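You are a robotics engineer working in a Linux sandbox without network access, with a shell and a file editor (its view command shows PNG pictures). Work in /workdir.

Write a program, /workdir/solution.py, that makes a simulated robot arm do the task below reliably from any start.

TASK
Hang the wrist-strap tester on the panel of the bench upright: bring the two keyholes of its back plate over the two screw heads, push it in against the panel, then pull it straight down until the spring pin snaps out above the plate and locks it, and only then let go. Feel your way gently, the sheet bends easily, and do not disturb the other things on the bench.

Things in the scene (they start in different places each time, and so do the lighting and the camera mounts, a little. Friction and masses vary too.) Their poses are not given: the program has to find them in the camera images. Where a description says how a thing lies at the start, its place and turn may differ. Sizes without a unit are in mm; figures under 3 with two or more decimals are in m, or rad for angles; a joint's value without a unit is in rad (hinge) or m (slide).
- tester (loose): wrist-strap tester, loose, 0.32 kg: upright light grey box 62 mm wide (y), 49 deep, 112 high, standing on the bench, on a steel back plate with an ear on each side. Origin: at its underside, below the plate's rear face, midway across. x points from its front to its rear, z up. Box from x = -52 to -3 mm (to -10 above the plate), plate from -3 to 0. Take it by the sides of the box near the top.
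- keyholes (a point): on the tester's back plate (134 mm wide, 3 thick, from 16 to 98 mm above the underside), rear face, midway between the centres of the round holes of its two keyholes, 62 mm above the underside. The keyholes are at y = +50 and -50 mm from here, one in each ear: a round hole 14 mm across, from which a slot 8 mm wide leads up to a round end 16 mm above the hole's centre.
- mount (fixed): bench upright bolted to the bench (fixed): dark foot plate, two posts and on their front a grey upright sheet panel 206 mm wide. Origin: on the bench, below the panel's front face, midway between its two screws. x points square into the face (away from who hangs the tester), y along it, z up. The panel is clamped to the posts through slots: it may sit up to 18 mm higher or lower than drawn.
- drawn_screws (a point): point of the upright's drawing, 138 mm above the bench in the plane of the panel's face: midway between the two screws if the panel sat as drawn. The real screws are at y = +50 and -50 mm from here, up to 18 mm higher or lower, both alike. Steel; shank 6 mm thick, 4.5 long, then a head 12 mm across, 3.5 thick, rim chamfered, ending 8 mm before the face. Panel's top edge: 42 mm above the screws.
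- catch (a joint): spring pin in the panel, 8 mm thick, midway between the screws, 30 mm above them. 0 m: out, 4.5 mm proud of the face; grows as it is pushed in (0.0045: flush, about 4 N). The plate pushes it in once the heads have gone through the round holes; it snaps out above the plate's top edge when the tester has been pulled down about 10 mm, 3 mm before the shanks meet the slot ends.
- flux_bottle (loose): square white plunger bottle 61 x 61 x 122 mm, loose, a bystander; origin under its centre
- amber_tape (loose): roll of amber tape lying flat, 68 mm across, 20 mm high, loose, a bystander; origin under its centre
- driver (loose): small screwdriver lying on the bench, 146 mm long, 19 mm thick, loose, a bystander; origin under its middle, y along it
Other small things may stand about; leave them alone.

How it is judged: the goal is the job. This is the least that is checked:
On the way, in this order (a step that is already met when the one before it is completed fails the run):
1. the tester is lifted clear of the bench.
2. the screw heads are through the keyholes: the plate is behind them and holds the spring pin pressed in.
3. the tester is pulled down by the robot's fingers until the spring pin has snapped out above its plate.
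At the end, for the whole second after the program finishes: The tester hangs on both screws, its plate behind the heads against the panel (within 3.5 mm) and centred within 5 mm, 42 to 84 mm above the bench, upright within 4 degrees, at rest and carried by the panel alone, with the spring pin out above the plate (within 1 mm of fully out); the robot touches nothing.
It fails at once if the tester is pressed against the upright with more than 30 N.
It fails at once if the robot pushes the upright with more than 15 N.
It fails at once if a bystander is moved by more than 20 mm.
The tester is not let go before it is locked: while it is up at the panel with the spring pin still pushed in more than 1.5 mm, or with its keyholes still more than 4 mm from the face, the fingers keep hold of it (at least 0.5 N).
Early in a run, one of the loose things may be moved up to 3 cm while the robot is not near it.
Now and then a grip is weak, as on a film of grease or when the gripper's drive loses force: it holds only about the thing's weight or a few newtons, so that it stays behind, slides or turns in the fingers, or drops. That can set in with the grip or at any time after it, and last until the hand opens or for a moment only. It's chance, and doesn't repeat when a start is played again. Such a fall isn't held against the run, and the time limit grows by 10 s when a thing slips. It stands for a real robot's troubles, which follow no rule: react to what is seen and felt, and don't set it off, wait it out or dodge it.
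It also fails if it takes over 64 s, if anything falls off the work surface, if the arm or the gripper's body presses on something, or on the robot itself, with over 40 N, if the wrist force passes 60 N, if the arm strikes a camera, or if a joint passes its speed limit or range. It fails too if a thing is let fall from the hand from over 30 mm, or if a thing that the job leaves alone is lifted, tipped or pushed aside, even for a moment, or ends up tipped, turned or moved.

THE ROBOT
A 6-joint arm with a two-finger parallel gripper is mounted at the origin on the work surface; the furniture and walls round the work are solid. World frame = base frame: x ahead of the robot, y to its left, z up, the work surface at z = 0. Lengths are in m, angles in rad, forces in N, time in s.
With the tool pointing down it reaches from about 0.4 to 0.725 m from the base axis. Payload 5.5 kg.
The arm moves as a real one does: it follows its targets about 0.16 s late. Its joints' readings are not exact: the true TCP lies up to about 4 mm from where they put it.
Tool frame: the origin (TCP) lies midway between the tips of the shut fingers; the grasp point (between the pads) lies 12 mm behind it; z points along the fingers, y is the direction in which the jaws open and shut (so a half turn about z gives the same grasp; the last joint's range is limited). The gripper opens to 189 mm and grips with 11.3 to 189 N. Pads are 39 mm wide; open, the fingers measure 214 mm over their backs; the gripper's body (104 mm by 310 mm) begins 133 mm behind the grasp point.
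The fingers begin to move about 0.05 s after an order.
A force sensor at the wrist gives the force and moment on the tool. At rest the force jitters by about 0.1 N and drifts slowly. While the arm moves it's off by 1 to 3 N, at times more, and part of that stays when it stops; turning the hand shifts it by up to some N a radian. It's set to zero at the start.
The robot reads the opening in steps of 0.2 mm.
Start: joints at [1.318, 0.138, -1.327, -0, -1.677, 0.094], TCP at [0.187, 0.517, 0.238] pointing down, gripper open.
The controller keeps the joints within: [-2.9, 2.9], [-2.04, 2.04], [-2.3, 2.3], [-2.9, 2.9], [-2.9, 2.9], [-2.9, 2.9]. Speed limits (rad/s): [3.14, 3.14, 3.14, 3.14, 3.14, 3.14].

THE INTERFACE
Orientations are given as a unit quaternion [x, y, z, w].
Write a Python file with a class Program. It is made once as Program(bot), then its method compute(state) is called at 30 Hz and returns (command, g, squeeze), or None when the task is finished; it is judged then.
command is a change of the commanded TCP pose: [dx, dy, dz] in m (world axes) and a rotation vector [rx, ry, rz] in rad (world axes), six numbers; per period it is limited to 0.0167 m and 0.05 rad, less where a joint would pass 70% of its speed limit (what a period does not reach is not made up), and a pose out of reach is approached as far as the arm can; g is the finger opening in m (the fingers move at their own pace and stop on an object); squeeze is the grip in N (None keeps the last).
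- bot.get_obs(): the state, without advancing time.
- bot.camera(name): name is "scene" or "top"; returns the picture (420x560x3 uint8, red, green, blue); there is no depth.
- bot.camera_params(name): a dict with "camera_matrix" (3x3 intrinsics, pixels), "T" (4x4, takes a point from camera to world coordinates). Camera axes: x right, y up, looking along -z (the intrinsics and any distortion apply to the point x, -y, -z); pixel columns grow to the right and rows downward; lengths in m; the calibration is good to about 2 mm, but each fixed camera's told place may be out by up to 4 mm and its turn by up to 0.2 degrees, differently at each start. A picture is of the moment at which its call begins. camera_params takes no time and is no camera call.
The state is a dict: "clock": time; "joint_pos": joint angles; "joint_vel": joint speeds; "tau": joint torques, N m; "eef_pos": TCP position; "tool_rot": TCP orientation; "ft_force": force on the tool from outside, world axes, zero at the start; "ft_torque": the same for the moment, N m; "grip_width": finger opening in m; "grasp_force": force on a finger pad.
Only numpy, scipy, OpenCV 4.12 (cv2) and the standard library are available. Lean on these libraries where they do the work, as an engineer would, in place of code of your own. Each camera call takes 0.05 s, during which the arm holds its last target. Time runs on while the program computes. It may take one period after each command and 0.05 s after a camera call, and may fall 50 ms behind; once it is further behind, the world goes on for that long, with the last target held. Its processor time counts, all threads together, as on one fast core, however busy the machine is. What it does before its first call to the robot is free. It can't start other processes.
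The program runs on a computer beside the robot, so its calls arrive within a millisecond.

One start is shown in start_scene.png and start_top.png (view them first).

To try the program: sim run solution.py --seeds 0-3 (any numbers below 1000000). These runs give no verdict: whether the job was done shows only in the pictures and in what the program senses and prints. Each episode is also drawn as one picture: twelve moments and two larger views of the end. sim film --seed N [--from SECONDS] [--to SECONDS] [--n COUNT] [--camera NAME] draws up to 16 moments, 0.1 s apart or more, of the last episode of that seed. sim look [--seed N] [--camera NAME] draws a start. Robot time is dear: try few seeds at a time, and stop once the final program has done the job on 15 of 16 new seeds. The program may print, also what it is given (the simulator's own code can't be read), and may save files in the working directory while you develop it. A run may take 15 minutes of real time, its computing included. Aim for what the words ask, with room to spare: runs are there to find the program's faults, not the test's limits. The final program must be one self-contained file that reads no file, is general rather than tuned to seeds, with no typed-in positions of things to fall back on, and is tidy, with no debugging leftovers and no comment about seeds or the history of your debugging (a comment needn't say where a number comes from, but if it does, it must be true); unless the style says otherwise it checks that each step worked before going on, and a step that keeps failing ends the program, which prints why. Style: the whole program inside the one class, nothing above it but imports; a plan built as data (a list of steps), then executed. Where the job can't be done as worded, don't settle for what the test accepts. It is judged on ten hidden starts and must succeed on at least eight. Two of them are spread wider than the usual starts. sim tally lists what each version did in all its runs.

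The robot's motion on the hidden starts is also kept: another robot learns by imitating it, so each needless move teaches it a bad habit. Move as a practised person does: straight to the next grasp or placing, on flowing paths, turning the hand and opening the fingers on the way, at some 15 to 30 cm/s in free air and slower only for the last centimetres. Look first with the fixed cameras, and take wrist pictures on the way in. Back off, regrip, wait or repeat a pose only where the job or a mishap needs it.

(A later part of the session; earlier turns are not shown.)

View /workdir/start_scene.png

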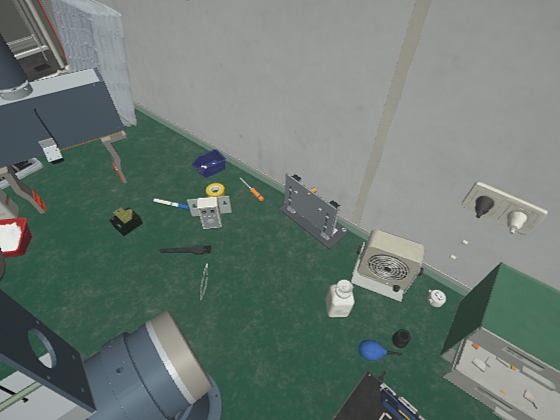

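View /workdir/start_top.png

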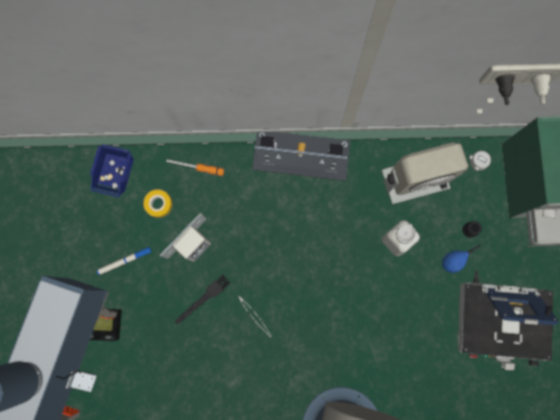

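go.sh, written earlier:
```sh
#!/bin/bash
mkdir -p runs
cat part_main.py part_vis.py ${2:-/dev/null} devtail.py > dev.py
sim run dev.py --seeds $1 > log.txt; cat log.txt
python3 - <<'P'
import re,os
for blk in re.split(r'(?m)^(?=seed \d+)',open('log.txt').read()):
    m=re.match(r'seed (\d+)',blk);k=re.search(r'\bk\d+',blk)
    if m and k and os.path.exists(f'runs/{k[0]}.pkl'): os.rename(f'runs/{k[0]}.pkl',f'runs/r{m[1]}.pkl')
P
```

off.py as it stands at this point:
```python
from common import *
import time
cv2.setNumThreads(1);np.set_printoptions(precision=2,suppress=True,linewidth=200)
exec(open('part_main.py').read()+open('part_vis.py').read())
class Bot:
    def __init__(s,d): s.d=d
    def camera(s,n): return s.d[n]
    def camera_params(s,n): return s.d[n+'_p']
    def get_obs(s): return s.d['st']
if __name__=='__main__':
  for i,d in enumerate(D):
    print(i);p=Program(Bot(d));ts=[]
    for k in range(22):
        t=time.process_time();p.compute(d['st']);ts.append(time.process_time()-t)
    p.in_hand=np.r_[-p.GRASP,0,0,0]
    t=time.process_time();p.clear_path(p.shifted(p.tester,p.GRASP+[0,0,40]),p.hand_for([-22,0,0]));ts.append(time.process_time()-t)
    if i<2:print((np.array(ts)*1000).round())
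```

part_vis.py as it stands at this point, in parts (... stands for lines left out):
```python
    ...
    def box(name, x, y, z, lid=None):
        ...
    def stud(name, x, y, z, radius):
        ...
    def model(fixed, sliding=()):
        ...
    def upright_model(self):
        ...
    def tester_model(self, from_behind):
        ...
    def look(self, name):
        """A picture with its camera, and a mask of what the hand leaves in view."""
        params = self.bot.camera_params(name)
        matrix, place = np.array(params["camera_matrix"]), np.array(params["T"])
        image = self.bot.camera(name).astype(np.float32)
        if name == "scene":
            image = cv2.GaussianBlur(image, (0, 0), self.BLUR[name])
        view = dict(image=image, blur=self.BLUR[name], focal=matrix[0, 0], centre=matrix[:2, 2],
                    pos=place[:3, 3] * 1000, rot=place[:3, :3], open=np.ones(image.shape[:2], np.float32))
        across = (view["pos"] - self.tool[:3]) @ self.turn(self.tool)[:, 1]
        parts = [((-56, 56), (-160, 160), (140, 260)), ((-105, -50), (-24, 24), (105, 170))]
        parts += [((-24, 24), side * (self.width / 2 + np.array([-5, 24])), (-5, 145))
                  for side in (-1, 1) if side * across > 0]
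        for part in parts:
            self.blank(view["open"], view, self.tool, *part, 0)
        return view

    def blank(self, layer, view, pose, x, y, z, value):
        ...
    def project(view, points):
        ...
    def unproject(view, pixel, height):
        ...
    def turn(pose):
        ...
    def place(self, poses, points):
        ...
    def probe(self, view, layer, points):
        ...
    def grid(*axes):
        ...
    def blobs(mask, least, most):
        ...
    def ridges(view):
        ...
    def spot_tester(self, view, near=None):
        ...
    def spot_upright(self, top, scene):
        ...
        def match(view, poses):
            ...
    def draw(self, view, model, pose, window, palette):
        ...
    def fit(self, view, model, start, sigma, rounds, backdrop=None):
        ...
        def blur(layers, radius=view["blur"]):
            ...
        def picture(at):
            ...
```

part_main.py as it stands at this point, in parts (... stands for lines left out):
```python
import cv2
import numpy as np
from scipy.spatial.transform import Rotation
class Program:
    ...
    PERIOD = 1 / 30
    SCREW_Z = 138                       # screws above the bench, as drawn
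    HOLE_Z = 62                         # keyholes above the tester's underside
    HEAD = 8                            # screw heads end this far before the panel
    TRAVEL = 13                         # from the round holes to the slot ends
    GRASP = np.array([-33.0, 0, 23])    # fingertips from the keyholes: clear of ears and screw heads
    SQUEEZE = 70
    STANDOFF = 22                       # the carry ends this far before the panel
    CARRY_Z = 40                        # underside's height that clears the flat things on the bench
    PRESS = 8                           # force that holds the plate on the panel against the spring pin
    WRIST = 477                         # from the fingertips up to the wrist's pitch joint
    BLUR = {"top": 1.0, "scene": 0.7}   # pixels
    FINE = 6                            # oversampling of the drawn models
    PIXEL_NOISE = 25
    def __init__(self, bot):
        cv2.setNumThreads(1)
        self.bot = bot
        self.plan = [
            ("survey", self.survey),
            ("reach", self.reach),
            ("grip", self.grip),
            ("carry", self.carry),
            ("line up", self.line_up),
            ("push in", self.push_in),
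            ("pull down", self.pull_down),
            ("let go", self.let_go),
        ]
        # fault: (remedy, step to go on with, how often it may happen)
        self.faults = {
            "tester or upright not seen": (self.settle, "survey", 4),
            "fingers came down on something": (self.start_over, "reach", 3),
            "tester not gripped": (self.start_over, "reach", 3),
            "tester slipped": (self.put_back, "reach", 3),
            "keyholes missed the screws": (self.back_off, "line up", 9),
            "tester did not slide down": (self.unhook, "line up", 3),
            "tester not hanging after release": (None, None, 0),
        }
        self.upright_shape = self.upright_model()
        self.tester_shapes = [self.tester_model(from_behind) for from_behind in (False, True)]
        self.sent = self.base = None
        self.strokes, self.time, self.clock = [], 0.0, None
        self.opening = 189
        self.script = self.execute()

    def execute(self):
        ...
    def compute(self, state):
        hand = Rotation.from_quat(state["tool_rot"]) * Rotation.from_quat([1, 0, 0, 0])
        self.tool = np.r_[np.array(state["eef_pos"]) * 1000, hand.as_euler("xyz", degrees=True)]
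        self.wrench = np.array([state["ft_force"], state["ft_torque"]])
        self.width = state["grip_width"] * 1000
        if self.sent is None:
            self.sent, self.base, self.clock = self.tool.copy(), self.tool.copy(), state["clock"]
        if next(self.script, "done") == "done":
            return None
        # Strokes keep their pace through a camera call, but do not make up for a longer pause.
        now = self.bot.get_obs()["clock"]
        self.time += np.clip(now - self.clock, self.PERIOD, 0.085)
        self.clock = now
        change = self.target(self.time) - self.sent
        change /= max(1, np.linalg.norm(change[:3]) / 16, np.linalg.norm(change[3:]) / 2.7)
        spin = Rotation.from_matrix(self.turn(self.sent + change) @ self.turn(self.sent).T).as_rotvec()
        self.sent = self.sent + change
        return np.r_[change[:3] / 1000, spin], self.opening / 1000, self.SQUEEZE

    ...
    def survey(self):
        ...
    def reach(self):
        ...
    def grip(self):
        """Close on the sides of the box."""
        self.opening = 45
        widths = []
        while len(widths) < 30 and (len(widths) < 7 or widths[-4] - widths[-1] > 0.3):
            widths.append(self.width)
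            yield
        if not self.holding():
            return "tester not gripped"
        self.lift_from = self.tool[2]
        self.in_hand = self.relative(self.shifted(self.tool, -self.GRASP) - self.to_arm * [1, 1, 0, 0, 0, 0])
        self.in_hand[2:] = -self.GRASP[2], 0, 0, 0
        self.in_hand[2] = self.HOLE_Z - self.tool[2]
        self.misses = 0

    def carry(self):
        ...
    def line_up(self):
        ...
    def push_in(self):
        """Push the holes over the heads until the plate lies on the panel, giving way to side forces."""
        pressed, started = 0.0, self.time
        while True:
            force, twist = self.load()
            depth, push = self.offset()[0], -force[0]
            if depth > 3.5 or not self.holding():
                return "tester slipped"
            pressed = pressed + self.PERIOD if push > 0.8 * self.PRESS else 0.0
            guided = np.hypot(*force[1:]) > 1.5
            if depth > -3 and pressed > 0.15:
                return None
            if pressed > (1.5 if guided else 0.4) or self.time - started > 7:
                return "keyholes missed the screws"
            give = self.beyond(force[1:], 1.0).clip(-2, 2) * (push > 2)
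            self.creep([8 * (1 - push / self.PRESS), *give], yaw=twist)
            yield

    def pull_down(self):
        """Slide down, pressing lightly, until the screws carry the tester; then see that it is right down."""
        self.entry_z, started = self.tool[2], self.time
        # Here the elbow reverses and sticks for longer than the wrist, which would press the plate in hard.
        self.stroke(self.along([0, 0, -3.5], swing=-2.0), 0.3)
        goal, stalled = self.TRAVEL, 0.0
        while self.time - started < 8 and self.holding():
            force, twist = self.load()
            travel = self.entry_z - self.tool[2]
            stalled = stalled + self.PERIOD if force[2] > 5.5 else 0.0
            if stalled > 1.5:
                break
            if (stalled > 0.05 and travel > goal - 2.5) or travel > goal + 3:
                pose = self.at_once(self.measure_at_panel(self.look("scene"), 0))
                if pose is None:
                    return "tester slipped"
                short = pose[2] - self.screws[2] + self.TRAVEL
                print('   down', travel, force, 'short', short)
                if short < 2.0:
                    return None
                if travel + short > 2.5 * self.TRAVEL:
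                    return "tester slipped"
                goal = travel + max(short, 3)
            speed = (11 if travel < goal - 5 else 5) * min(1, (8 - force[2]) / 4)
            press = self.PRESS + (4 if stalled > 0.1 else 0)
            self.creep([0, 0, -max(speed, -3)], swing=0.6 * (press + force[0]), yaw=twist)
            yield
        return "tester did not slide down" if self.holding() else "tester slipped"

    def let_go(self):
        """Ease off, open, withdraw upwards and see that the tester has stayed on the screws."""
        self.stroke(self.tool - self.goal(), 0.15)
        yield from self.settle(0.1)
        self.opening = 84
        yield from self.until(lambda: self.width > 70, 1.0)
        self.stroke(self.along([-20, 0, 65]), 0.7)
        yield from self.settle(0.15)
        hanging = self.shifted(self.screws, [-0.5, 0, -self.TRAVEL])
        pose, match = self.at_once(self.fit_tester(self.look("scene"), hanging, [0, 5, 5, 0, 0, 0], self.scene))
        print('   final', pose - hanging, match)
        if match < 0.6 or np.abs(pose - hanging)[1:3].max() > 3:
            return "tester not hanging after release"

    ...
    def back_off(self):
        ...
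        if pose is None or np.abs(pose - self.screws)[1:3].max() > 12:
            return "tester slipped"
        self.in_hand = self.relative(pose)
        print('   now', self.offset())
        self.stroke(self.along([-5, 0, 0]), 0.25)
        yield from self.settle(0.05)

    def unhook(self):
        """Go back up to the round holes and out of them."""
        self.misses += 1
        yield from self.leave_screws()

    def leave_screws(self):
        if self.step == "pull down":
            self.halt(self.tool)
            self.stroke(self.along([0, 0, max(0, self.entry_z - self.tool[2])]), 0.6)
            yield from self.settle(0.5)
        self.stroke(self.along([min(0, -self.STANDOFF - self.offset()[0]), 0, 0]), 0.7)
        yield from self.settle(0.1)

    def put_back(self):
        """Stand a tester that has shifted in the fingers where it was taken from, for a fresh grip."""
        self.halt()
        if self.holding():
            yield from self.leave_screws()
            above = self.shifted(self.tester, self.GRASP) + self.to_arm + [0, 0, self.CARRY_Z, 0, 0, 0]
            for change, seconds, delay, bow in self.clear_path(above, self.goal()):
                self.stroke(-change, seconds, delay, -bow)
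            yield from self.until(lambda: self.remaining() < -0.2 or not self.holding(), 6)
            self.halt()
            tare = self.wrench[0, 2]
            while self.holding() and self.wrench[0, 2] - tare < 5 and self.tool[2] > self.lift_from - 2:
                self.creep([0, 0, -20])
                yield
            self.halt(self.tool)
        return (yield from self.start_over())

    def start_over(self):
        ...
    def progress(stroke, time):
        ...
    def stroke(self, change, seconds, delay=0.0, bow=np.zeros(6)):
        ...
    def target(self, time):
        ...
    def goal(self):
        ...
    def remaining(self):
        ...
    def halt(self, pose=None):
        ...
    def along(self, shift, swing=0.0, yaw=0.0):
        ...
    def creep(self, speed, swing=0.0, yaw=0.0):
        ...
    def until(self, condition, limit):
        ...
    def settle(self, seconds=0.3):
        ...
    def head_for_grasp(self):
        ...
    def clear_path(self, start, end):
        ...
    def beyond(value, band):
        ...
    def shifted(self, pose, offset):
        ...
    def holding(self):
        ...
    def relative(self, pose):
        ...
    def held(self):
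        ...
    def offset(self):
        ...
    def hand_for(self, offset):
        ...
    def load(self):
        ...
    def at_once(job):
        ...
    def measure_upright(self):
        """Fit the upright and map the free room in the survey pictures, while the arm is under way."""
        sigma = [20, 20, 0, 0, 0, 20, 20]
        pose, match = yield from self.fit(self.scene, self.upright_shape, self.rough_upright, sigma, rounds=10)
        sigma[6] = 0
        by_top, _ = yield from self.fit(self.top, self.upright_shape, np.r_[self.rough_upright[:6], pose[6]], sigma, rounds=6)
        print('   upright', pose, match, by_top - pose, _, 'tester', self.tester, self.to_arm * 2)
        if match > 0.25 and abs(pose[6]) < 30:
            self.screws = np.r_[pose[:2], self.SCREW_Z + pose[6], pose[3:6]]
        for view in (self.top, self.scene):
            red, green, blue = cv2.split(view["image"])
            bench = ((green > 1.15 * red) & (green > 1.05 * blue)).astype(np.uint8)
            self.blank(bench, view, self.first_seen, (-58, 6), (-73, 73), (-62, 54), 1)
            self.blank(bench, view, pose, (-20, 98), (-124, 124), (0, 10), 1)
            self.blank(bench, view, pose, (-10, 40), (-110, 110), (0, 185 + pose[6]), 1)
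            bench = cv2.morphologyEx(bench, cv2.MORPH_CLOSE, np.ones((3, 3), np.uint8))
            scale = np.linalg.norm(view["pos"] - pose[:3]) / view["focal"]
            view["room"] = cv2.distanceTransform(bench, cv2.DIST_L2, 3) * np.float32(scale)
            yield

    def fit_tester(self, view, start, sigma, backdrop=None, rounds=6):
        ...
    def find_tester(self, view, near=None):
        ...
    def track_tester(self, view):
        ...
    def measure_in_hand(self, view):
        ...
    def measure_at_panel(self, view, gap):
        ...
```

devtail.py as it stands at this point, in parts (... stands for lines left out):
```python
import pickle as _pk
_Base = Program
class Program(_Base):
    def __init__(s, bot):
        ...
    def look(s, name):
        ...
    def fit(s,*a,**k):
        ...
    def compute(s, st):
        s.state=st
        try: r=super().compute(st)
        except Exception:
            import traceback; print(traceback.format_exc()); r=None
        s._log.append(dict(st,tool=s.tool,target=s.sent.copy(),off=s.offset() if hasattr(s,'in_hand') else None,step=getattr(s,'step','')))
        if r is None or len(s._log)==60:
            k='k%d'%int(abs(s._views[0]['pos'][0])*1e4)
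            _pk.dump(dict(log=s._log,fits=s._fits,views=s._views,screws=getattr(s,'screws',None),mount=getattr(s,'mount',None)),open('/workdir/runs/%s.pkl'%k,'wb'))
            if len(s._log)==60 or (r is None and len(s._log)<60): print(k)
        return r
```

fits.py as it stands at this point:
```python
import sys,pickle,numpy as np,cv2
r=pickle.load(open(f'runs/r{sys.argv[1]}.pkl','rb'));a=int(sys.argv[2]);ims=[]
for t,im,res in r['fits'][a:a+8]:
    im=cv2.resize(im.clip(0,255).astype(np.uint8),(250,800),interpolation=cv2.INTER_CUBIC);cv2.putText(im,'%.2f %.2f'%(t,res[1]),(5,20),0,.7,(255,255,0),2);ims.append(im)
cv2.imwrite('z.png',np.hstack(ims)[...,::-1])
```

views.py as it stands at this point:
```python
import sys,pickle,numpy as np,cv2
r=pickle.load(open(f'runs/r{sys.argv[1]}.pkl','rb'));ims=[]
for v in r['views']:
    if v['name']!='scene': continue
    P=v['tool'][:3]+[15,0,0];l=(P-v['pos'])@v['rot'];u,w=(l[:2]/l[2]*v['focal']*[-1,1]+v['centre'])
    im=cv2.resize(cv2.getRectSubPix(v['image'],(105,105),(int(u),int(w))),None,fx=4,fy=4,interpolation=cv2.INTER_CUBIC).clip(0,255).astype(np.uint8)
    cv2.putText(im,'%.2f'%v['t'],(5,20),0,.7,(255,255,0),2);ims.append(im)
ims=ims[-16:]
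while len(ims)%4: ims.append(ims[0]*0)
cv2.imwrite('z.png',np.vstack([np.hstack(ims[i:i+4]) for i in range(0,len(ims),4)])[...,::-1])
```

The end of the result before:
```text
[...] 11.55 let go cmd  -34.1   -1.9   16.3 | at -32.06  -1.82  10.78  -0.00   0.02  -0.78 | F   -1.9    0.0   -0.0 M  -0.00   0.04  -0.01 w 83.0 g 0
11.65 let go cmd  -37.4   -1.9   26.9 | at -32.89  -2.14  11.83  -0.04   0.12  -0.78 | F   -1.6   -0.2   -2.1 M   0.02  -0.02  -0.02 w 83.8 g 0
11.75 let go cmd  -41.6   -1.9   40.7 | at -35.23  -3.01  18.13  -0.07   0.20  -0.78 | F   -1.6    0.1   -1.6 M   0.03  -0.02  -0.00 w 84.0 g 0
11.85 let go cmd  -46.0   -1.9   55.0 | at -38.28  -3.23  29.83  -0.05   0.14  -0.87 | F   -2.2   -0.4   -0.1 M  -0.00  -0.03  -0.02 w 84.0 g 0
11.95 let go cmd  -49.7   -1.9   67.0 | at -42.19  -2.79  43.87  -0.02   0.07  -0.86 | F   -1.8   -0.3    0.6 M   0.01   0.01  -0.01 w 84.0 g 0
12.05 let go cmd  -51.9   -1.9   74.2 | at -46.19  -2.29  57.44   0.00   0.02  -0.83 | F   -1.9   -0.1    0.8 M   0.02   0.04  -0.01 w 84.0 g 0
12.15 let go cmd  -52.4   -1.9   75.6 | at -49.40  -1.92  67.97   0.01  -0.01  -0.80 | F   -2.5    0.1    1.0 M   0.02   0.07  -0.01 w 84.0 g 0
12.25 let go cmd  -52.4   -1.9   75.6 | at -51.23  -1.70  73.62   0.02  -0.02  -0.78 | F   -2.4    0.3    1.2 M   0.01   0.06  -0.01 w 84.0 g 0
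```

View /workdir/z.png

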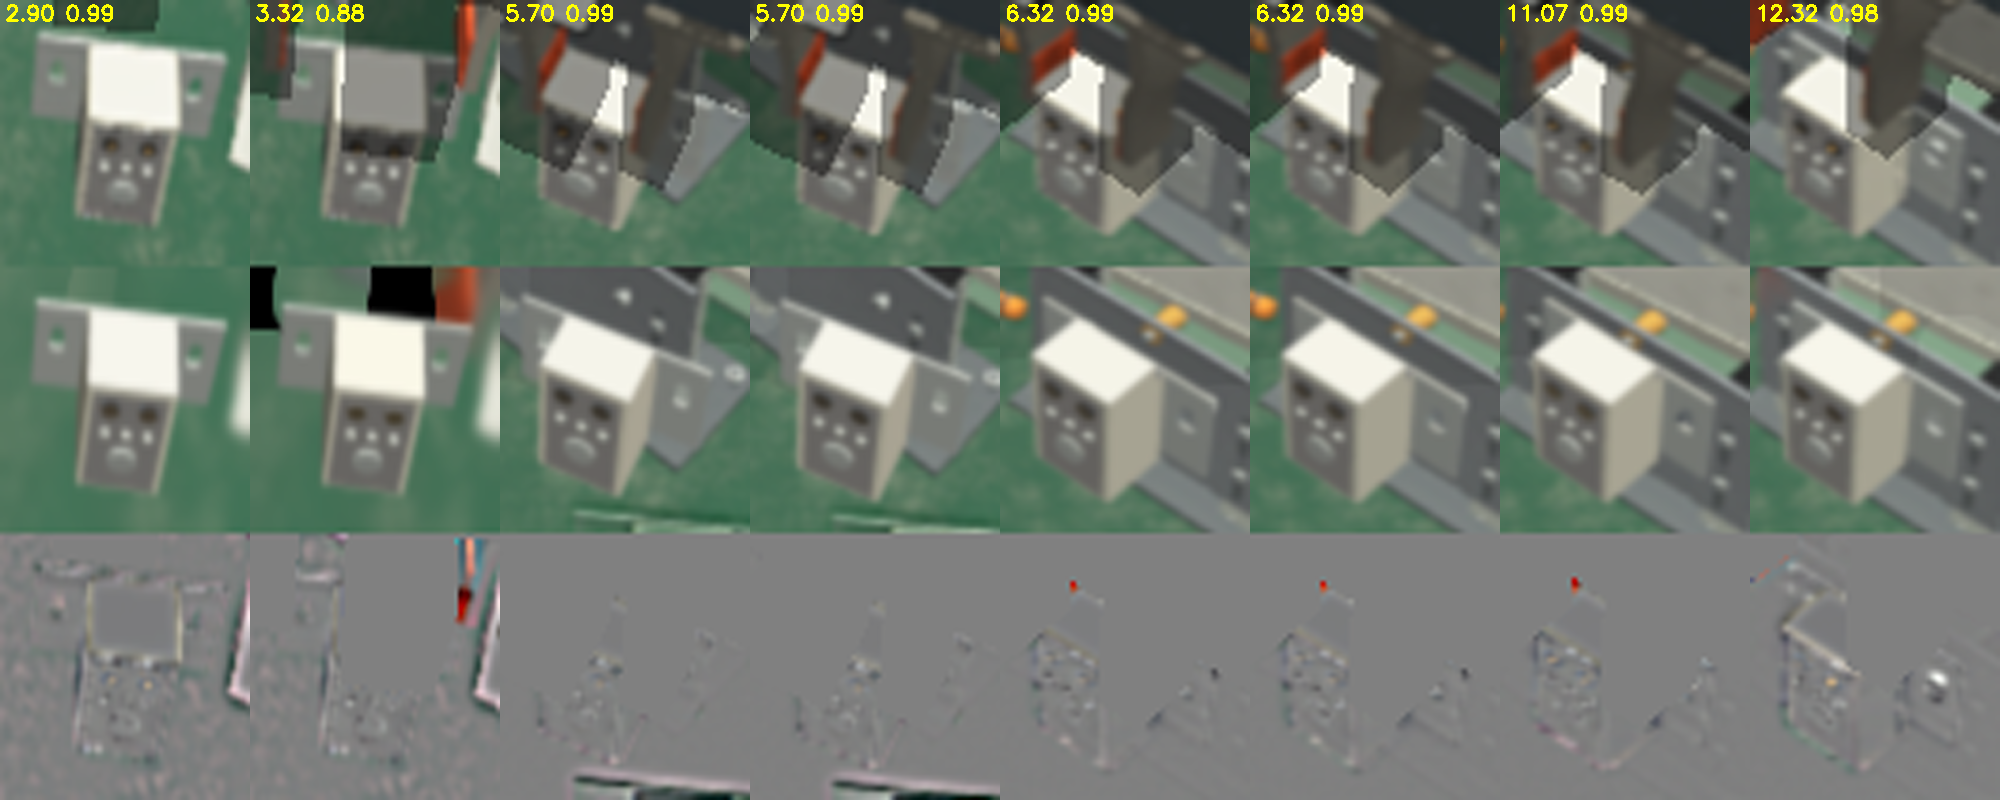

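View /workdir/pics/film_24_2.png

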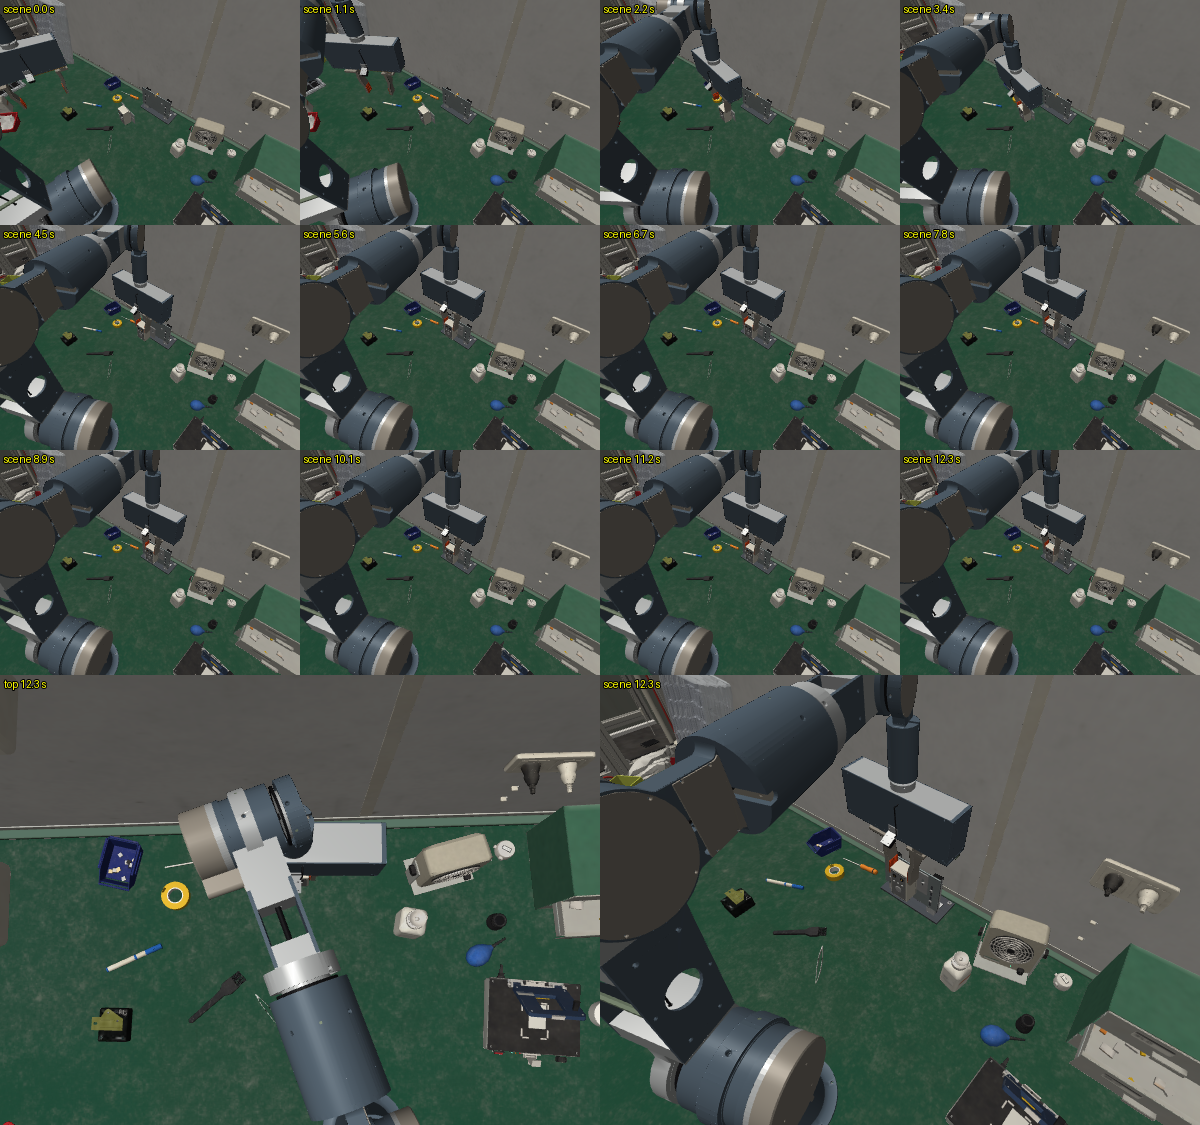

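```bash
cd /workdir; cat > hand.py <<'E'
from off import *
p=Program(None);ims=[]
for s,k in((1,3),(1,4),(1,5),(1,7),(3,3),(3,5),(4,3),(4,4)):
    r=pickle.load(open(f'runs/r{s}.pkl','rb'));v=r['views'][k];t=v['tool'];w=v['width']
    c=p.project(v,p.shifted(t,[0,0,40])[:3]).astype(int)-[45,55];S=5
    im=cv2.resize(v['image'][c[1]:c[1]+110,c[0]:c[0]+90].astype(np.uint8),None,fx=S,fy=S,interpolation=cv2.INTER_CUBIC)
    parts=[((-52,52),(-155,155),(145,260)),((-88,-52),(-14,14),(135,175))]
    for sd in(-1,1): parts+=[((-19.5,19.5),sd*(w/2+np.array([0,13])),(0,55)),((-19.5,19.5),sd*(w/2+np.array([-10,25])),(100,145))]
    for q in parts:
        px=(p.project(v,p.grid(*q)@p.turn(t).T+t[:3])-c+.5)*S
        cv2.polylines(im,[cv2.convexHull(px.astype(np.int32))],True,(255,255,0))
    ims.append(im)
cv2.imwrite('z.png',np.vstack([np.hstack(ims[:4]),np.hstack(ims[4:])])[...,::-1])
E
python3 hand.py
```

View /workdir/z.png

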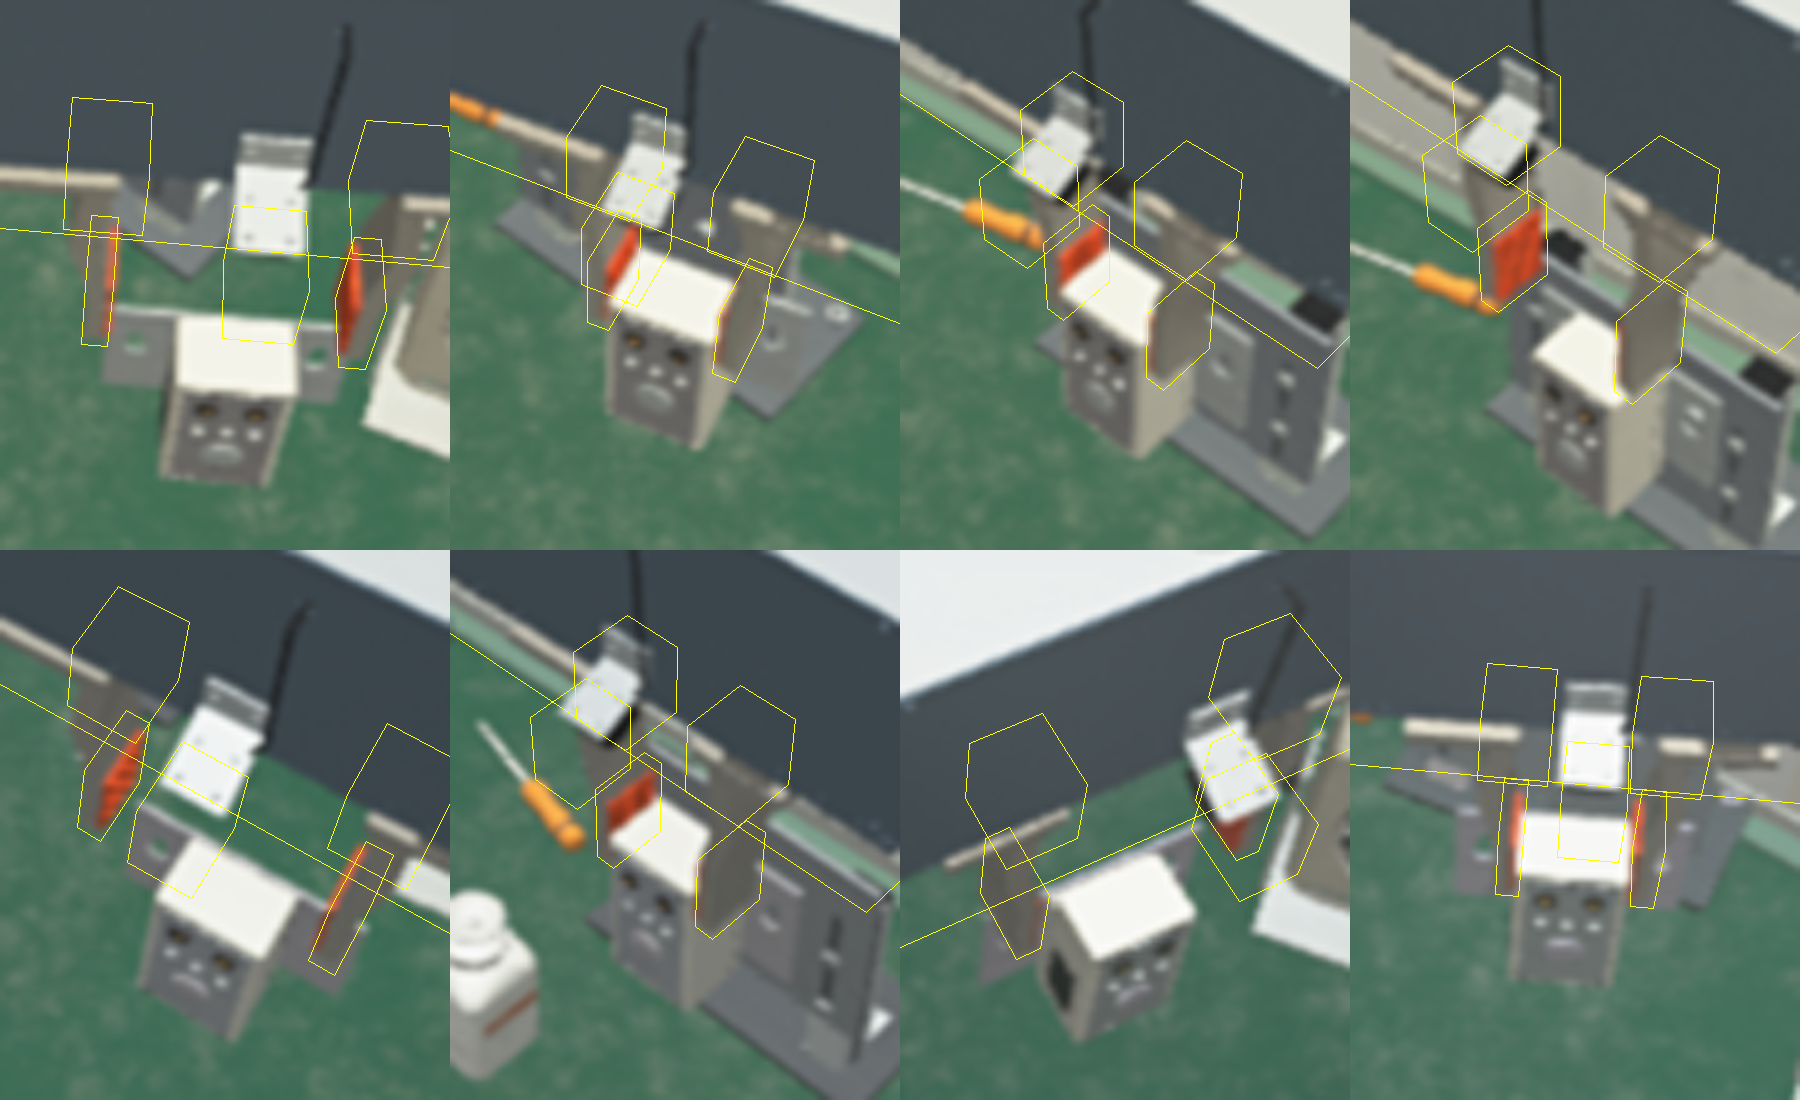

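```bash
cd /workdir; python3 - <<'E'
s=open('part_vis.py').read()
s=s.replace("[((-56, 56), (-160, 160), (140, 260)), ((-105, -50), (-24, 24), (105, 170))]","[((-42, 42), (-158, 158), (145, 260)), ((-70, -40), (-16, 16), (135, 175))]")
s=s.replace("[((-24, 24), side * (self.width / 2 + np.array([-5, 24])), (-5, 145))","[((-22, 22), side * (self.width / 2 + np.array([-3, 17])), (-2, 145))")
s=s.replace("if side * across > 0]","if side * across > -self.width / 2]").replace("self.blank(view[\"open\"], view, self.tool, *part, 0)","self.blank(view[\"open\"], view, self.tool - self.to_arm, *part, 0)")
open('part_vis.py','w').write(s)
s=open('part_main.py').read()
s=s.replace("        self.opening = 189\n","        self.opening, self.to_arm = 189, np.zeros(6)\n")
a=s.index("    def unhook");b=s.index("    def put_back")
s=s[:a]+'''    def unhook(self):
        self.misses += 1
        return (yield from self.leave_screws())

    def leave_screws(self):
        """Go back to the height of the round holes and draw the plate off the heads, giving way to forces."""
        self.halt(self.tool)
        started = self.time
        while self.offset()[0] > -self.HEAD - 4 and self.holding():
            if self.time - started > 8:
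                return "tester stuck on the screws"
            force, _ = self.load()
            error = self.aim - self.offset()
            out = 10 if abs(error[2]) < 0.7 or self.offset()[0] < -self.HEAD else 0
            self.creep(np.r_[-out, (2 * error[1:]).clip(-6, 6)] + 1.2 * self.beyond(force, 2.0))
            yield

'''+s[b:]
s=s.replace('''            yield from self.leave_screws()
            above''','''            if self.step != "carry":
                fault = yield from self.leave_screws()
                if fault:
                    return fault
            self.stroke(self.along([min(0, -self.STANDOFF - self.offset()[0]), 0, 0]), 0.3)
            above''')
s=s.replace('''        self.opening = 45
        widths = []
        while len(widths) < 30 and (len(widths) < 7 or widths[-4] - widths[-1] > 0.3):
            widths.append(self.width)
            yield
''','''        for self.opening in (*np.arange(82, 58, -3), 45):
            yield
        yield from self.until(lambda: self.squeeze > 0.9 * self.SQUEEZE or self.width < 57, 0.5)
''').replace('''        self.width = state["grip_width"] * 1000
''','''        self.width, self.squeeze = state["grip_width"] * 1000, state["grasp_force"]
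''')
s=s.replace("""        hanging = self.shifted(self.screws, [-0.5, 0, -self.TRAVEL])
        pose, match = self.at_once(self.fit_tester(self.look("scene"), hanging, [0, 5, 5, 0, 0, 0], self.scene))""","""        hanging = self.shifted(self.screws, [-1.5, 0, -self.TRAVEL])
        pose, match = self.at_once(self.fit_tester(self.look("scene"), hanging, [5, 5, 0, 0, 3, 0], self.scene))""").replace("np.abs(pose - hanging)[1:3].max() > 3:","np.abs(pose - hanging).max() > 4:")
open('part_main.py','w').write(s)
E
cat > devtail.py <<'E'

import pickle as _pk
_Base = Program
class Program(_Base):
    def __init__(s, bot):
        np.set_printoptions(precision=2, suppress=True, linewidth=200)
        s._f=None
        super().__init__(bot)
    def _put(s,k,v):
        _pk.dump((k,v),s._f); s._f.flush()
    def look(s, name):
        v=super().look(name)
        if s._f is None:
            k='k%d'%int(abs(v['pos'][0])*1e4); print(k); s._f=open('/workdir/runs/%s.pkl'%k,'wb')
        s._put('views',{**v,'image':v['image'].astype(np.uint8),'open':v['open']>0,'tool':s.tool.copy(),'width':s.width,'to_arm':s.to_arm,'held':s.held() if hasattr(s,'in_hand') else None,'name':name,'t':s.state['clock'],'step':s.step}); return v
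    def fit(s,*a,**k):
        r=yield from super().fit(*a,**k); s._put('fits',(s.state['clock'],s.dbg,r)); return r
    def compute(s, st):
        s.state=st
        try: r=super().compute(st)
        except Exception:
            import traceback; print(traceback.format_exc()); r=None
        s._put('log',dict(st,tool=s.tool,target=s.sent.copy(),step=s.step,screws=getattr(s,'screws',None),off=s.offset() if hasattr(s,'in_hand') else None))
        return r
E
cat > load.py <<'E'
import pickle
def load(s):
    r=dict(log=[],views=[],fits=[]);f=open(f'runs/r{s}.pkl','rb')
    try:
        while 1: k,v=pickle.load(f);r[k].append(v)
    except EOFError: pass
    r['screws']=r['log'][-1]['screws'];return r
E
sed -i "s/r=pickle.load(open(f'runs\/r{sys.argv\[1\]}.pkl','rb'))/from load import load;r=load(sys.argv[1])/" show.py views.py fits.py
sed -i "s/v\['image'\],(105/v['image'].astype(np.float32),(105/" views.py
cat > devprobe.py <<'E'

_B0 = Program
class Program(_B0):
    def let_go(self):
        print('   GT slot end', self.offset(), 'tool yaw - panel', self.tool[5]-self.screws[5], self.load()[0])
        yield from _B0.let_go(self)
    def push_in(self):
        r = yield from _B0.push_in(self)
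        print('   GT pushed', r, self.offset(), self.load()[0])
        if r: return r
        ys=[]
        for sg in (1,-1):
            t=self.time; f=0
            while f<6 and self.time-t<4:
                force,tw=self.load(); f=-sg*force[1]
                self.creep([0,sg*2.5,0],yaw=tw,swing=.6*(7+force[0])); yield
            ys.append(self.offset()[1]); print('   GT wall',self.offset(),force)
        print('   GT y centre %.2f width %.2f'%(np.mean(ys),ys[0]-ys[1]))
        t=self.time
        while self.offset()[1]<np.mean(ys)-.4 and self.time-t<3:
            force,tw=self.load(); self.creep([0,2,0],yaw=tw); yield
E
./go.sh 2-5 devprobe.py | grep -v '   find\|path\|track'
```

```text
seed 2: stopped at 64.00 s: out of time (64.0 s, 0.06 s of it while the program computed)
  peaks (forces smoothed over 0.04 s; joint_speed as a share of its limit): {'wrist_N': 30.45, 'joint_speed': 0.23}
  printed:
    k3138367
       upright [597.76 138.66   0.     0.     0.    -1.71  -0.62] 0.7694987865981899 [ 6.34 -2.14  0.    0.    0.   -0.1   0.  ] 0.8216263790978292 tester [469.   245.68  62.     0.     0.   -13.51] [ 6.45 -1.16  0.    0.    0.    0.3 ]
       in hand [0.75 5.91 0.01 0.08 0.02 0.12] 0.9590818038843231 [-75.71  65.62 -29.57]
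           [0.71 5.8  0.01 0.   0.   0.  ] [ 29.57   5.65 -23.47   0.     0.     0.  ]
       in hand [ 2.1  -0.01  0.01 -0.01 -0.58  0.06] 0.9428933140146261 [-22.18   0.86   1.65]
           [ 1.52 -0.3   0.01  0.    0.    0.14] [ 31.1    5.4  -23.47   0.     0.     0.14]
       GT pushed None [-1.79  0.11  0.15] [-8.63  1.08  1.07]
       GT wall [-1.48  2.79  0.01] [-6.12 -6.35  0.28]
       GT wall [-1.56 -1.71  0.37] [-7.92  1.18 -2.04]
       GT y centre 0.54 width 4.50
    18.9 s, step 'pull down': tester did not slide down; going back to 'line up'.
       GT pushed None [-1.79 -0.67  0.51] [-8.55  1.03  1.35]
       GT wall [-1.48  2.81  0.39] [-6.04 -6.65  0.4 ]
       GT wall [-1.55 -2.83  0.94] [-9.11  1.6  -0.7 ]
       GT y centre -0.01 width 5.64
    34.6 s, step 'pull down': tester did not slide down; going back to 'line up'.
       GT pushed keyholes missed the screws [-9.12 -0.24 -2.43] [-11.48   0.19   0.33]
    38.4 s, step 'push in': keyholes missed the screws; going back to 'line up'.
       at panel [ 0.03  0.93 -0.84  0.14 -0.51  0.  ] 0.9402097797568526 [-9.12 -0.24 -2.43]
       miss [-9.12 -0.24 -2.43] (array([-11.48,   0.19,   0.33]), np.float64(-0.0))
       now [-8.    0.7  -3.27]
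       GT pushed keyholes missed the screws [-8.3   2.25  1.32] [-8.44  1.21  1.1 ]
    42.7 s, step 'push in': keyholes missed the screws; going back to 'line up'.
       at panel [ 0.01  0.51 -0.92  0.06  0.24  0.  ] 0.9420567332007196 [-8.3   2.25  1.32]
       miss [-8.3   2.25  1.32] (array([-8.44,  1.21,  1.1 ]), np.float64(-0.0))
       now [-8.    2.76  0.4 ]
       GT pushed keyholes missed the screws [-7.64 -2.34 -0.78] [-10.14   0.26   0.89]
    45.2 s, step 'push in': keyholes missed the screws; going back to 'line up'.
       at panel [-0.02 -0.54  0.75  0.03 -0.08  0.  ] 0.9383307231742624 [-7.64 -2.34 -0.78]
       miss [-7.64 -2.34 -0.78] (array([-10.14,   0.26,   0.89]), np.float64(-0.0))
       now [-8.   -2.88 -0.03]
       GT pushed keyholes missed the screws [-8.57  3.71 -3.38] [-12.68  -0.52  -0.39]
    52.4 s, step 'push in': keyholes missed the screws; going back to 'line up'.
       at panel [ 0.02  0.58 -0.23  0.21 -0.37  0.  ] 0.9359203108017959 [-8.57  3.71 -3.38]
       miss [-8.57  3.71 -3.38] (array([-12.68,  -0.52,  -0.39]), np.float64(-0.0))
       now [-8.    4.3  -3.62]
       GT pushed keyholes missed the screws [-7.73 -0.7   2.88] [-8.81  0.97  1.01]
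    54.9 s, step 'push in': keyholes missed the screws; going back to 'line up'.
       at panel [-0.   -0.15 -0.1  -0.    0.19  0.  ] 0.9412283189090355 [-7.73 -0.7   2.88]
       miss [-7.73 -0.7   2.88] (array([-8.81,  0.97,  1.01]), np.float64(-0.0))
       now [-8.   -0.86  2.78]
       GT pushed None [-0.65 -0.58 -1.49] [-9.01  1.    1.5 ]
       GT wall [-0.43  4.08 -1.54] [-6.07 -6.47  0.73]
seed 3: ran (38.98 s, 0.08 s of it while the program computed)
  peaks (forces smoothed over 0.04 s; joint_speed as a share of its limit): {'wrist_N': 35.9, 'joint_speed': 0.24}
  printed:
    k3293197
       upright [550.91 127.     0.     0.     0.    -1.61  16.08] 0.731053512199817 [-0.25 -3.17  0.    0.    0.   -0.04  0.  ] 0.7981349693264139 tester [422.87 -92.49  62.     0.     0.     7.91] [ 0.35 -3.39  0.    0.    0.   -0.2 ]
       in hand [-0.85  0.51 -0.    0.07 -0.8   0.59] 0.977097981183911 [-45.9  -73.7  -27.68]
           [-1.58  0.11 -0.01  0.    0.    0.6 ] [ 31.48   1.85 -23.49   0.     0.     0.6 ]
       in hand [-0.29  0.4  -0.    0.01 -0.51 -0.23] 0.9478655280935387 [-22.19  -0.67   0.92]
           [-0.76  0.29 -0.    0.    0.   -0.19] [ 30.71   2.11 -23.49   0.     0.     0.41]
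       GT pushed None [-1.72  0.14  0.14] [-8.52  1.04  1.11]
       GT wall [-1.57  3.13  0.05] [-6.88 -6.12  0.03]
       GT wall [-1.68 -2.92  0.69] [-8.64  1.7  -0.34]
       GT y centre 0.11 width 6.05
    20.2 s, step 'pull down': tester did not slide down; going back to 'line up'.
       GT pushed None [-1.71 -0.05  0.3 ] [-8.42  1.32  0.82]
       GT wall [-1.56  3.15  0.2 ] [-7.54 -6.69  1.64]
       GT wall [-1.65 -2.78  0.79] [-8.71  1.64 -0.47]
       GT y centre 0.19 width 5.94
       at panel [ 0.03  1.02 -1.23  0.17 -0.68  0.  ] 0.9395190043055602 [-1.49  0.57 -9.17]
       down 10.674278348014155 [ -8.42 -21.76   6.49] short 2.600018871819259
       at panel [ 0.04  1.18 -1.19  0.23 -0.77  0.  ] 0.9399453565229371 [-1.49  0.56 -9.71]
       down 11.216627137961183 [ -8.43 -21.88   6.03] short 2.1024893299752705
       at panel [ 0.04  1.17 -1.27  0.15 -0.84  0.  ] 0.9407979715393293 [ -1.48   0.57 -10.23]
       down 11.737155014245673 [ -9.71 -21.88   6.33] short 1.5027906234153363
       GT slot end [ -1.48   0.57 -10.23] tool yaw - panel -0.6169950407461717 [ -9.71 -21.88   6.33]
       final [-0.13  1.17  0.    0.   -1.64  0.  ] 0.9855247954772609
    The tester hangs locked after 37.6 s.
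seed 4: ran (38.28 s, 0.07 s of it while the program computed)
  peaks (forces smoothed over 0.04 s; joint_speed as a share of its limit): {'wrist_N': 14.71, 'joint_speed': 0.44}
  printed:
    k3307923
       upright [614.03  91.33   0.     0.     0.    10.92  -5.45] 0.837483115799644 [-0.62  3.43  0.    0.    0.   -0.27  0.  ] 0.7032269172789518 tester [435.68 -57.8   62.     0.     0.    62.58] [-0.58  4.49  0.    0.    0.   -0.13]
       in hand [-2.87  3.08 -0.01 -0.04 -0.41  0.35] 0.9903440391492354 [-83.39 -49.47 -18.88]
           [-3.21  2.83 -0.01  0.    0.    0.24] [ 29.85   2.78 -23.57   0.     0.     0.24]
       in hand [ 0.25  0.95  0.    0.06 -1.29  0.34] 0.9606015106051077 [-22.47  -1.41   1.91]
           [-1.18  0.02 -0.    0.    0.    0.06] [ 28.7    3.02 -23.57   0.     0.     0.3 ]
       GT pushed tester slipped [3.5  0.11 0.43] [-5.39 -0.06  0.91]
    10.1 s, step 'push in': tester slipped; going back to 'reach'.
       in hand [-3.72  2.56 -0.01  0.05 -0.32  0.29] 0.9923212682660528 [-83.71 -49.17 -18.19]
           [-4.01  2.36 -0.01  0.    0.    0.24] [ 28.86   2.77 -23.46   0.     0.     0.24]
       in hand [-0.41  0.51 -0.   -0.04 -0.66  0.14] 0.961624588980617 [-22.56  -1.5    1.88]
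           [-1.1  -0.03 -0.    0.    0.   -0.08] [ 27.78   2.95 -23.46   0.     0.     0.16]
       GT pushed None [-1.26 -0.12  0.16] [-8.39  0.51  1.07]
       GT wall [-0.8   3.92  0.3 ] [-11.21  -6.64  -0.43]
       GT wall [-0.83 -3.93  0.71] [-8.51  1.63 -0.38]
       GT y centre -0.01 width 7.86
       at panel [-0.07  0.38  0.2   0.06 -0.97  0.  ] 0.9636134398793893 [ -0.86  -1.18 -12.92]
       down 13.620905460841612 [-9.7   0.27  9.55] short 0.28040104929070253
       GT slot end [ -0.86  -1.18 -12.92] tool yaw - panel -0.537600714487624 [-9.7   0.27  9.55]
       final [ 0.39 -0.91  0.    0.   -1.57  0.  ] 0.9884152282363254
    The tester hangs locked after 36.9 s.
seed 5: ran (63.01 s, 0.11 s of it while the program computed)
  peaks (forces smoothed over 0.04 s; joint_speed as a share of its limit): {'wrist_N': 29.85, 'joint_speed': 0.24}
  printed:
    k3035522
       upright [587.83 119.21   0.     0.     0.    -1.36  -8.08] 0.7711393539980111 [ 0.41 -0.98  0.    0.    0.   -0.2   0.  ] 0.7850186481034584 tester [ 440.91 -130.48   62.      0.      0.      6.88] [-0.25  0.34  0.    0.    0.   -0.62]
       in hand [-1.15  3.78 -0.   -0.02 -0.8   0.17] 0.981332050945888 [-52.61 -67.03 -11.31]
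           [-1.82  3.42 -0.    0.    0.    0.26] [ 31.33   3.26 -23.5    0.     0.     0.26]
       in hand [ 0.04  0.68  0.    0.09 -0.78 -0.05] 0.9376778994373594 [-22.33  -0.28   0.79]
           [-0.73  0.36 -0.    0.    0.    0.05] [ 30.59   3.6  -23.5    0.     0.     0.31]
       GT pushed None [-1.14  0.13  0.11] [-8.41  0.99  1.34]
       GT wall [-0.76  3.85  0.08] [-6.9  -6.13  0.19]
       GT wall [-0.91 -2.04 -0.01] [-8.2   1.65  0.57]
       GT y centre 0.91 width 5.90
    21.1 s, step 'pull down': tester did not slide down; going back to 'line up'.
       GT pushed None [-1.14  0.04  0.15] [-7.17 -0.82  0.56]
       GT wall [-0.78  3.87 -0.  ] [-5.87 -6.    0.35]
       GT wall [-0.9  -1.31 -0.17] [-8.12  1.48 -0.  ]
       GT y centre 1.28 width 5.18
    39.4 s, step 'pull down': tester did not slide down; going back to 'line up'.
       GT pushed None [-1.14 -0.07 -1.13] [-8.37  0.4   0.99]
       GT wall [-0.78  3.88 -1.26] [-5.93 -6.01  0.36]
       GT wall [-0.89 -1.36 -1.43] [-8.28  1.43  0.1 ]
       GT y centre 1.26 width 5.24
       at panel [ 0.01  0.5   0.32  0.06 -1.07  0.  ] 0.9348404752934593 [ -0.72   1.4  -11.05]
       down 10.572837585988765 [ -8.24 -25.79   6.25] short 2.277085367562634
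       at panel [ 0.01  0.37  0.61  0.21 -1.17  0.  ] 0.9422809644870805 [ -0.71   1.4  -11.57]
       down 11.103134270022935 [ -9.96 -25.94   6.52] short 2.0364107428027296
       at panel [ 0.01  0.33  0.47  0.2  -1.08  0.  ] 0.9433478169993609 [ -0.7    1.41 -12.08]
       down 11.613074593292652 [-11.3  -26.45   6.57] short 1.3883517842735102
       GT slot end [ -0.7    1.41 -12.08] tool yaw - panel -0.6593603593965236 [-11.3  -26.45   6.57]
       final [ 0.07  1.53  0.    0.   -1.89  0.  ] 0.9835129306231855
    The tester hangs locked after 61.6 s.
seed 2 drawn, picture: /workdir/pics/film_28_2.png
seed 3 drawn, picture: /workdir/pics/film_28_3.png
seed 4 drawn, picture: /workdir/pics/film_28_4.png
seed 5 drawn, picture: /workdir/pics/film_28_5.png
4 run
```

```bash
cd /workdir; python3 - <<'E'
s=open('part_main.py').read()
s=s.replace('''    BLUR =''','''    FIT_BIAS = np.array([1.1, 0.7, 0, 0, 0, 0.3])   # of the screws as seen, against where touch finds them
    BLUR =''')
s=s.replace('''            self.screws = np.r_[pose[:2], self.SCREW_Z + pose[6], pose[3:6]]
''','''            seen = np.r_[pose[:2], self.SCREW_Z + pose[6], 0, 0, (2 * pose[5] + by_top[5]) / 3]
            self.screws = self.shifted(seen, -self.FIT_BIAS[:3]) - np.r_[0, 0, 0, self.FIT_BIAS[3:]]
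''')
a=s.index("    def along");b=s.index("    def until")
s=s[:a]+'''    def along(self, shift, swing=(0, 0), yaw=0.0):
        """A change of pose in the upright's axes. swing moves the fingertips in x and y by the wrist alone,
        whose joints stick far less than the arm's."""
        tilt = np.degrees([swing[1], -swing[0]]) / self.WRIST
        return np.r_[self.turn(self.screws) @ np.add(shift, [*swing, 0]), tilt, yaw]

    def creep(self, speed, swing=(0, 0), yaw=0.0):
        self.base = self.base + self.along(speed, swing, yaw) * self.PERIOD

'''+s[b:]
s=s.replace("self.creep([8 * (1 - push / self.PRESS), *give], yaw=twist)","self.creep([8 * (1 - push / self.PRESS), 0, give[1]], (0, give[0]), twist)")
s=s.replace("give = self.beyond(force[1:], 1.0).clip(-2, 2) * (push > 2)","give = self.beyond(force[1:], 1.2).clip(-3, 3)")
s=s.replace("swing=-2.0)","swing=(-2.2, 0))")
s=s.replace("self.creep([0, 0, -max(speed, -3)], swing=0.6 * (press + force[0]), yaw=twist)","self.creep([0, 0, -max(speed, -3)], (0.6 * (press + force[0]), 0.7 * self.beyond(force[1], 1.5)), twist)")
s=s.replace("if stalled > 1.5:","if stalled > 2:").replace("if short < 2.0:","if short < 1.5:")
s=s.replace("goal = travel + max(short, 3)","goal = travel + max(short, 1.5) + 1.5")
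open('part_main.py','w').write(s)
E
cat > devprobe.py <<'E'

_B0 = Program
class Program(_B0):
    def let_go(self):
        print('   GT slot end', self.offset(), 'yaw', self.held()[5]-self.screws[5], self.load()[0])
        return (yield from _B0.let_go(self))
    def push_in(self):
        r = yield from _B0.push_in(self)
        print('   GT pushed', r, self.offset(), self.load()[0])
        return r
E
./go.sh 2,5-7 devprobe.py | grep -v '   find\|path\|track'
```

```text
seed 2: ran (15.66 s, 0.07 s of it while the program computed)
  peaks (forces smoothed over 0.04 s; joint_speed as a share of its limit): {'wrist_N': 13.92, 'joint_speed': 0.23}
  printed:
    k3138367
       upright [597.76 138.66   0.     0.     0.    -1.71  -0.62] 0.7694987865981899 [ 6.34 -2.14  0.    0.    0.   -0.1   0.  ] 0.8216263790978292 tester [469.   245.68  62.     0.     0.   -13.51] [ 6.45 -1.16  0.    0.    0.    0.3 ]
    3.6 s, step 'carry': tester slipped; going back to 'reach'.
       in hand [ 0.16  5.87  0.01  0.07  0.02 -0.18] 0.9585874331717369 [-73.3   65.23 -28.41]
           [ 0.17  5.99  0.01  0.    0.   -0.12] [ 29.06   5.78 -23.55   0.     0.    -0.12]
       in hand [ 2.04 -0.29  0.01 -0.01 -0.46  0.15] 0.9416651980616422 [-22.36   1.65   1.58]
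           [ 1.59 -0.33  0.01  0.    0.    0.34] [ 30.67   5.51 -23.55   0.     0.     0.21]
       GT pushed None [-0.29  0.14  0.2 ] [-8.52  0.1   1.83]
       at panel [ 0.02  0.44  0.58  0.21 -0.75  0.  ] 0.9355819869151965 [ -0.35   0.25 -12.26]
       down 12.426188972256938 [-10.3   -0.66   9.48] short 1.3222761178466413
       GT slot end [ -0.35   0.25 -12.26] yaw 0.06675822111281571 [-10.3   -0.66   9.48]
       final [ 1.19  1.36  0.    0.   -1.5   0.  ] 0.9856845799874261
    The tester hangs locked after 14.3 s.
seed 5: ran (14.47 s, 0.07 s of it while the program computed)
  peaks (forces smoothed over 0.04 s; joint_speed as a share of its limit): {'wrist_N': 14.2, 'joint_speed': 0.24}
  printed:
    k3035522
       upright [587.83 119.21   0.     0.     0.    -1.36  -8.08] 0.7711393539980111 [ 0.41 -0.98  0.    0.    0.   -0.2   0.  ] 0.7850186481034584 tester [ 440.91 -130.48   62.      0.      0.      6.88] [-0.25  0.34  0.    0.    0.   -0.62]
       in hand [-1.08  3.63 -0.   -0.04 -0.74  0.17] 0.9764637845502824 [-51.65 -66.6  -11.18]
           [-1.65  3.39 -0.    0.    0.    0.34] [ 31.49   3.22 -23.5    0.     0.     0.34]
       in hand [ 0.09  0.89  0.    0.08 -0.99 -0.05] 0.9396711575567622 [-22.31  -0.26   0.79]
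           [-0.81  0.26 -0.    0.    0.   -0.02] [ 30.67   3.46 -23.5    0.     0.     0.33]
       GT pushed None [0.41 0.14 0.12] [-8.67  0.21  1.47]
       at panel [ 0.   -0.09  1.36  0.26 -0.74  0.  ] 0.9420839925118911 [  0.35   0.02 -13.49]
       down 13.561802635749615 [-10.23  -0.12   9.09] short 0.8760331301572819
       GT slot end [  0.35   0.02 -13.49] yaw 0.0011956317928094595 [-10.23  -0.12   9.09]
       final [ 1.27  0.49  0.    0.   -1.95  0.  ] 0.9829470956182829
    The tester hangs locked after 13.1 s.
seed 6: ran (18.79 s, 0.16 s of it while the program computed)
  peaks (forces smoothed over 0.04 s; joint_speed as a share of its limit): {'wrist_N': 19.6, 'joint_speed': 0.21}
  printed:
    k3123258
       upright [562.18  31.75   0.     0.     0.   -12.11 -14.57] 0.6279085413869268 [-4.93 -5.17  0.    0.    0.   -0.11  0.  ] 0.7208507801048414 tester [462.14 182.13  62.     0.     0.     7.34] [-3.54 -4.65  0.    0.    0.   -0.03]
       in hand [-0.76  5.15  0.   -0.07 -0.05  0.49] 0.9753626362196179 [-78.02  68.27 -16.86]
           [-0.84  5.15  0.    0.    0.    0.44] [ 34.04   7.21 -23.51   0.     0.     0.44]
       in hand [-0.32  0.64 -0.   -0.01 -0.33 -0.03] 0.9740928060757545 [-22.57   1.37   0.8 ]
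           [-0.58  0.53 -0.    0.    0.   -0.14] [ 33.36   7.6  -23.51   0.     0.     0.3 ]
       GT pushed tester slipped [ 3.6  -0.07  0.48] [-3.07 -0.25  0.59]
    9.5 s, step 'push in': tester slipped; going back to 'reach'.
    Giving up at 17.5 s in step 'push in': tester stuck on the screws.
seed 7: ran (24.43 s, 0.07 s of it while the program computed)
  peaks (forces smoothed over 0.04 s; joint_speed as a share of its limit): {'wrist_N': 52.36, 'joint_speed': 0.24}
  printed:
    k3305436
       upright [591.35  51.07   0.     0.     0.    -6.25 -12.44] 0.7633906438210958 [-0.47  0.34  0.    0.    0.    0.27  0.  ] 0.7539379906034297 tester [428.35 -12.67  62.     0.     0.    15.07] [0.22 0.32 0.   0.   0.   0.2 ]
    3.4 s, step 'reach': fingers came down on something; going back to 'reach'.
       in hand [-0.24  1.88  0.   -0.03 -0.98 -0.04] 0.9801054318807582 [-90.82 -44.03 -17.41]
           [-1.02  1.74  0.    0.    0.    0.2 ] [ 31.94   1.67 -23.5    0.     0.     0.2 ]
       in hand [ 0.36  0.59  0.    0.02 -0.94 -0.13] 0.9528667402770538 [-22.45  -0.89   0.87]
           [-0.55  0.26 -0.    0.    0.   -0.1 ] [ 31.36   1.87 -23.5    0.     0.     0.1 ]
       GT pushed None [ 0.21 -0.    0.17] [-8.77 -0.05  1.33]
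       at panel [-0.02 -0.24  1.74  0.15 -1.09  0.  ] 0.9371736960097157 [  0.14  -0.13 -13.15]
       down 13.27460350570405 [-10.31  -0.11   8.89] short 1.5855225528535186
    15.1 s, step 'pull down': tester did not slide down; going back to 'line up'.
    Giving up at 23.1 s in step 'pull down': tester stuck on the screws.
seed 2 drawn, picture: /workdir/pics/film_32_2.png
seed 5 drawn, picture: /workdir/pics/film_32_5.png
seed 6 drawn, picture: /workdir/pics/film_32_6.png
seed 7 drawn, picture: /workdir/pics/film_32_7.png
4 run
```

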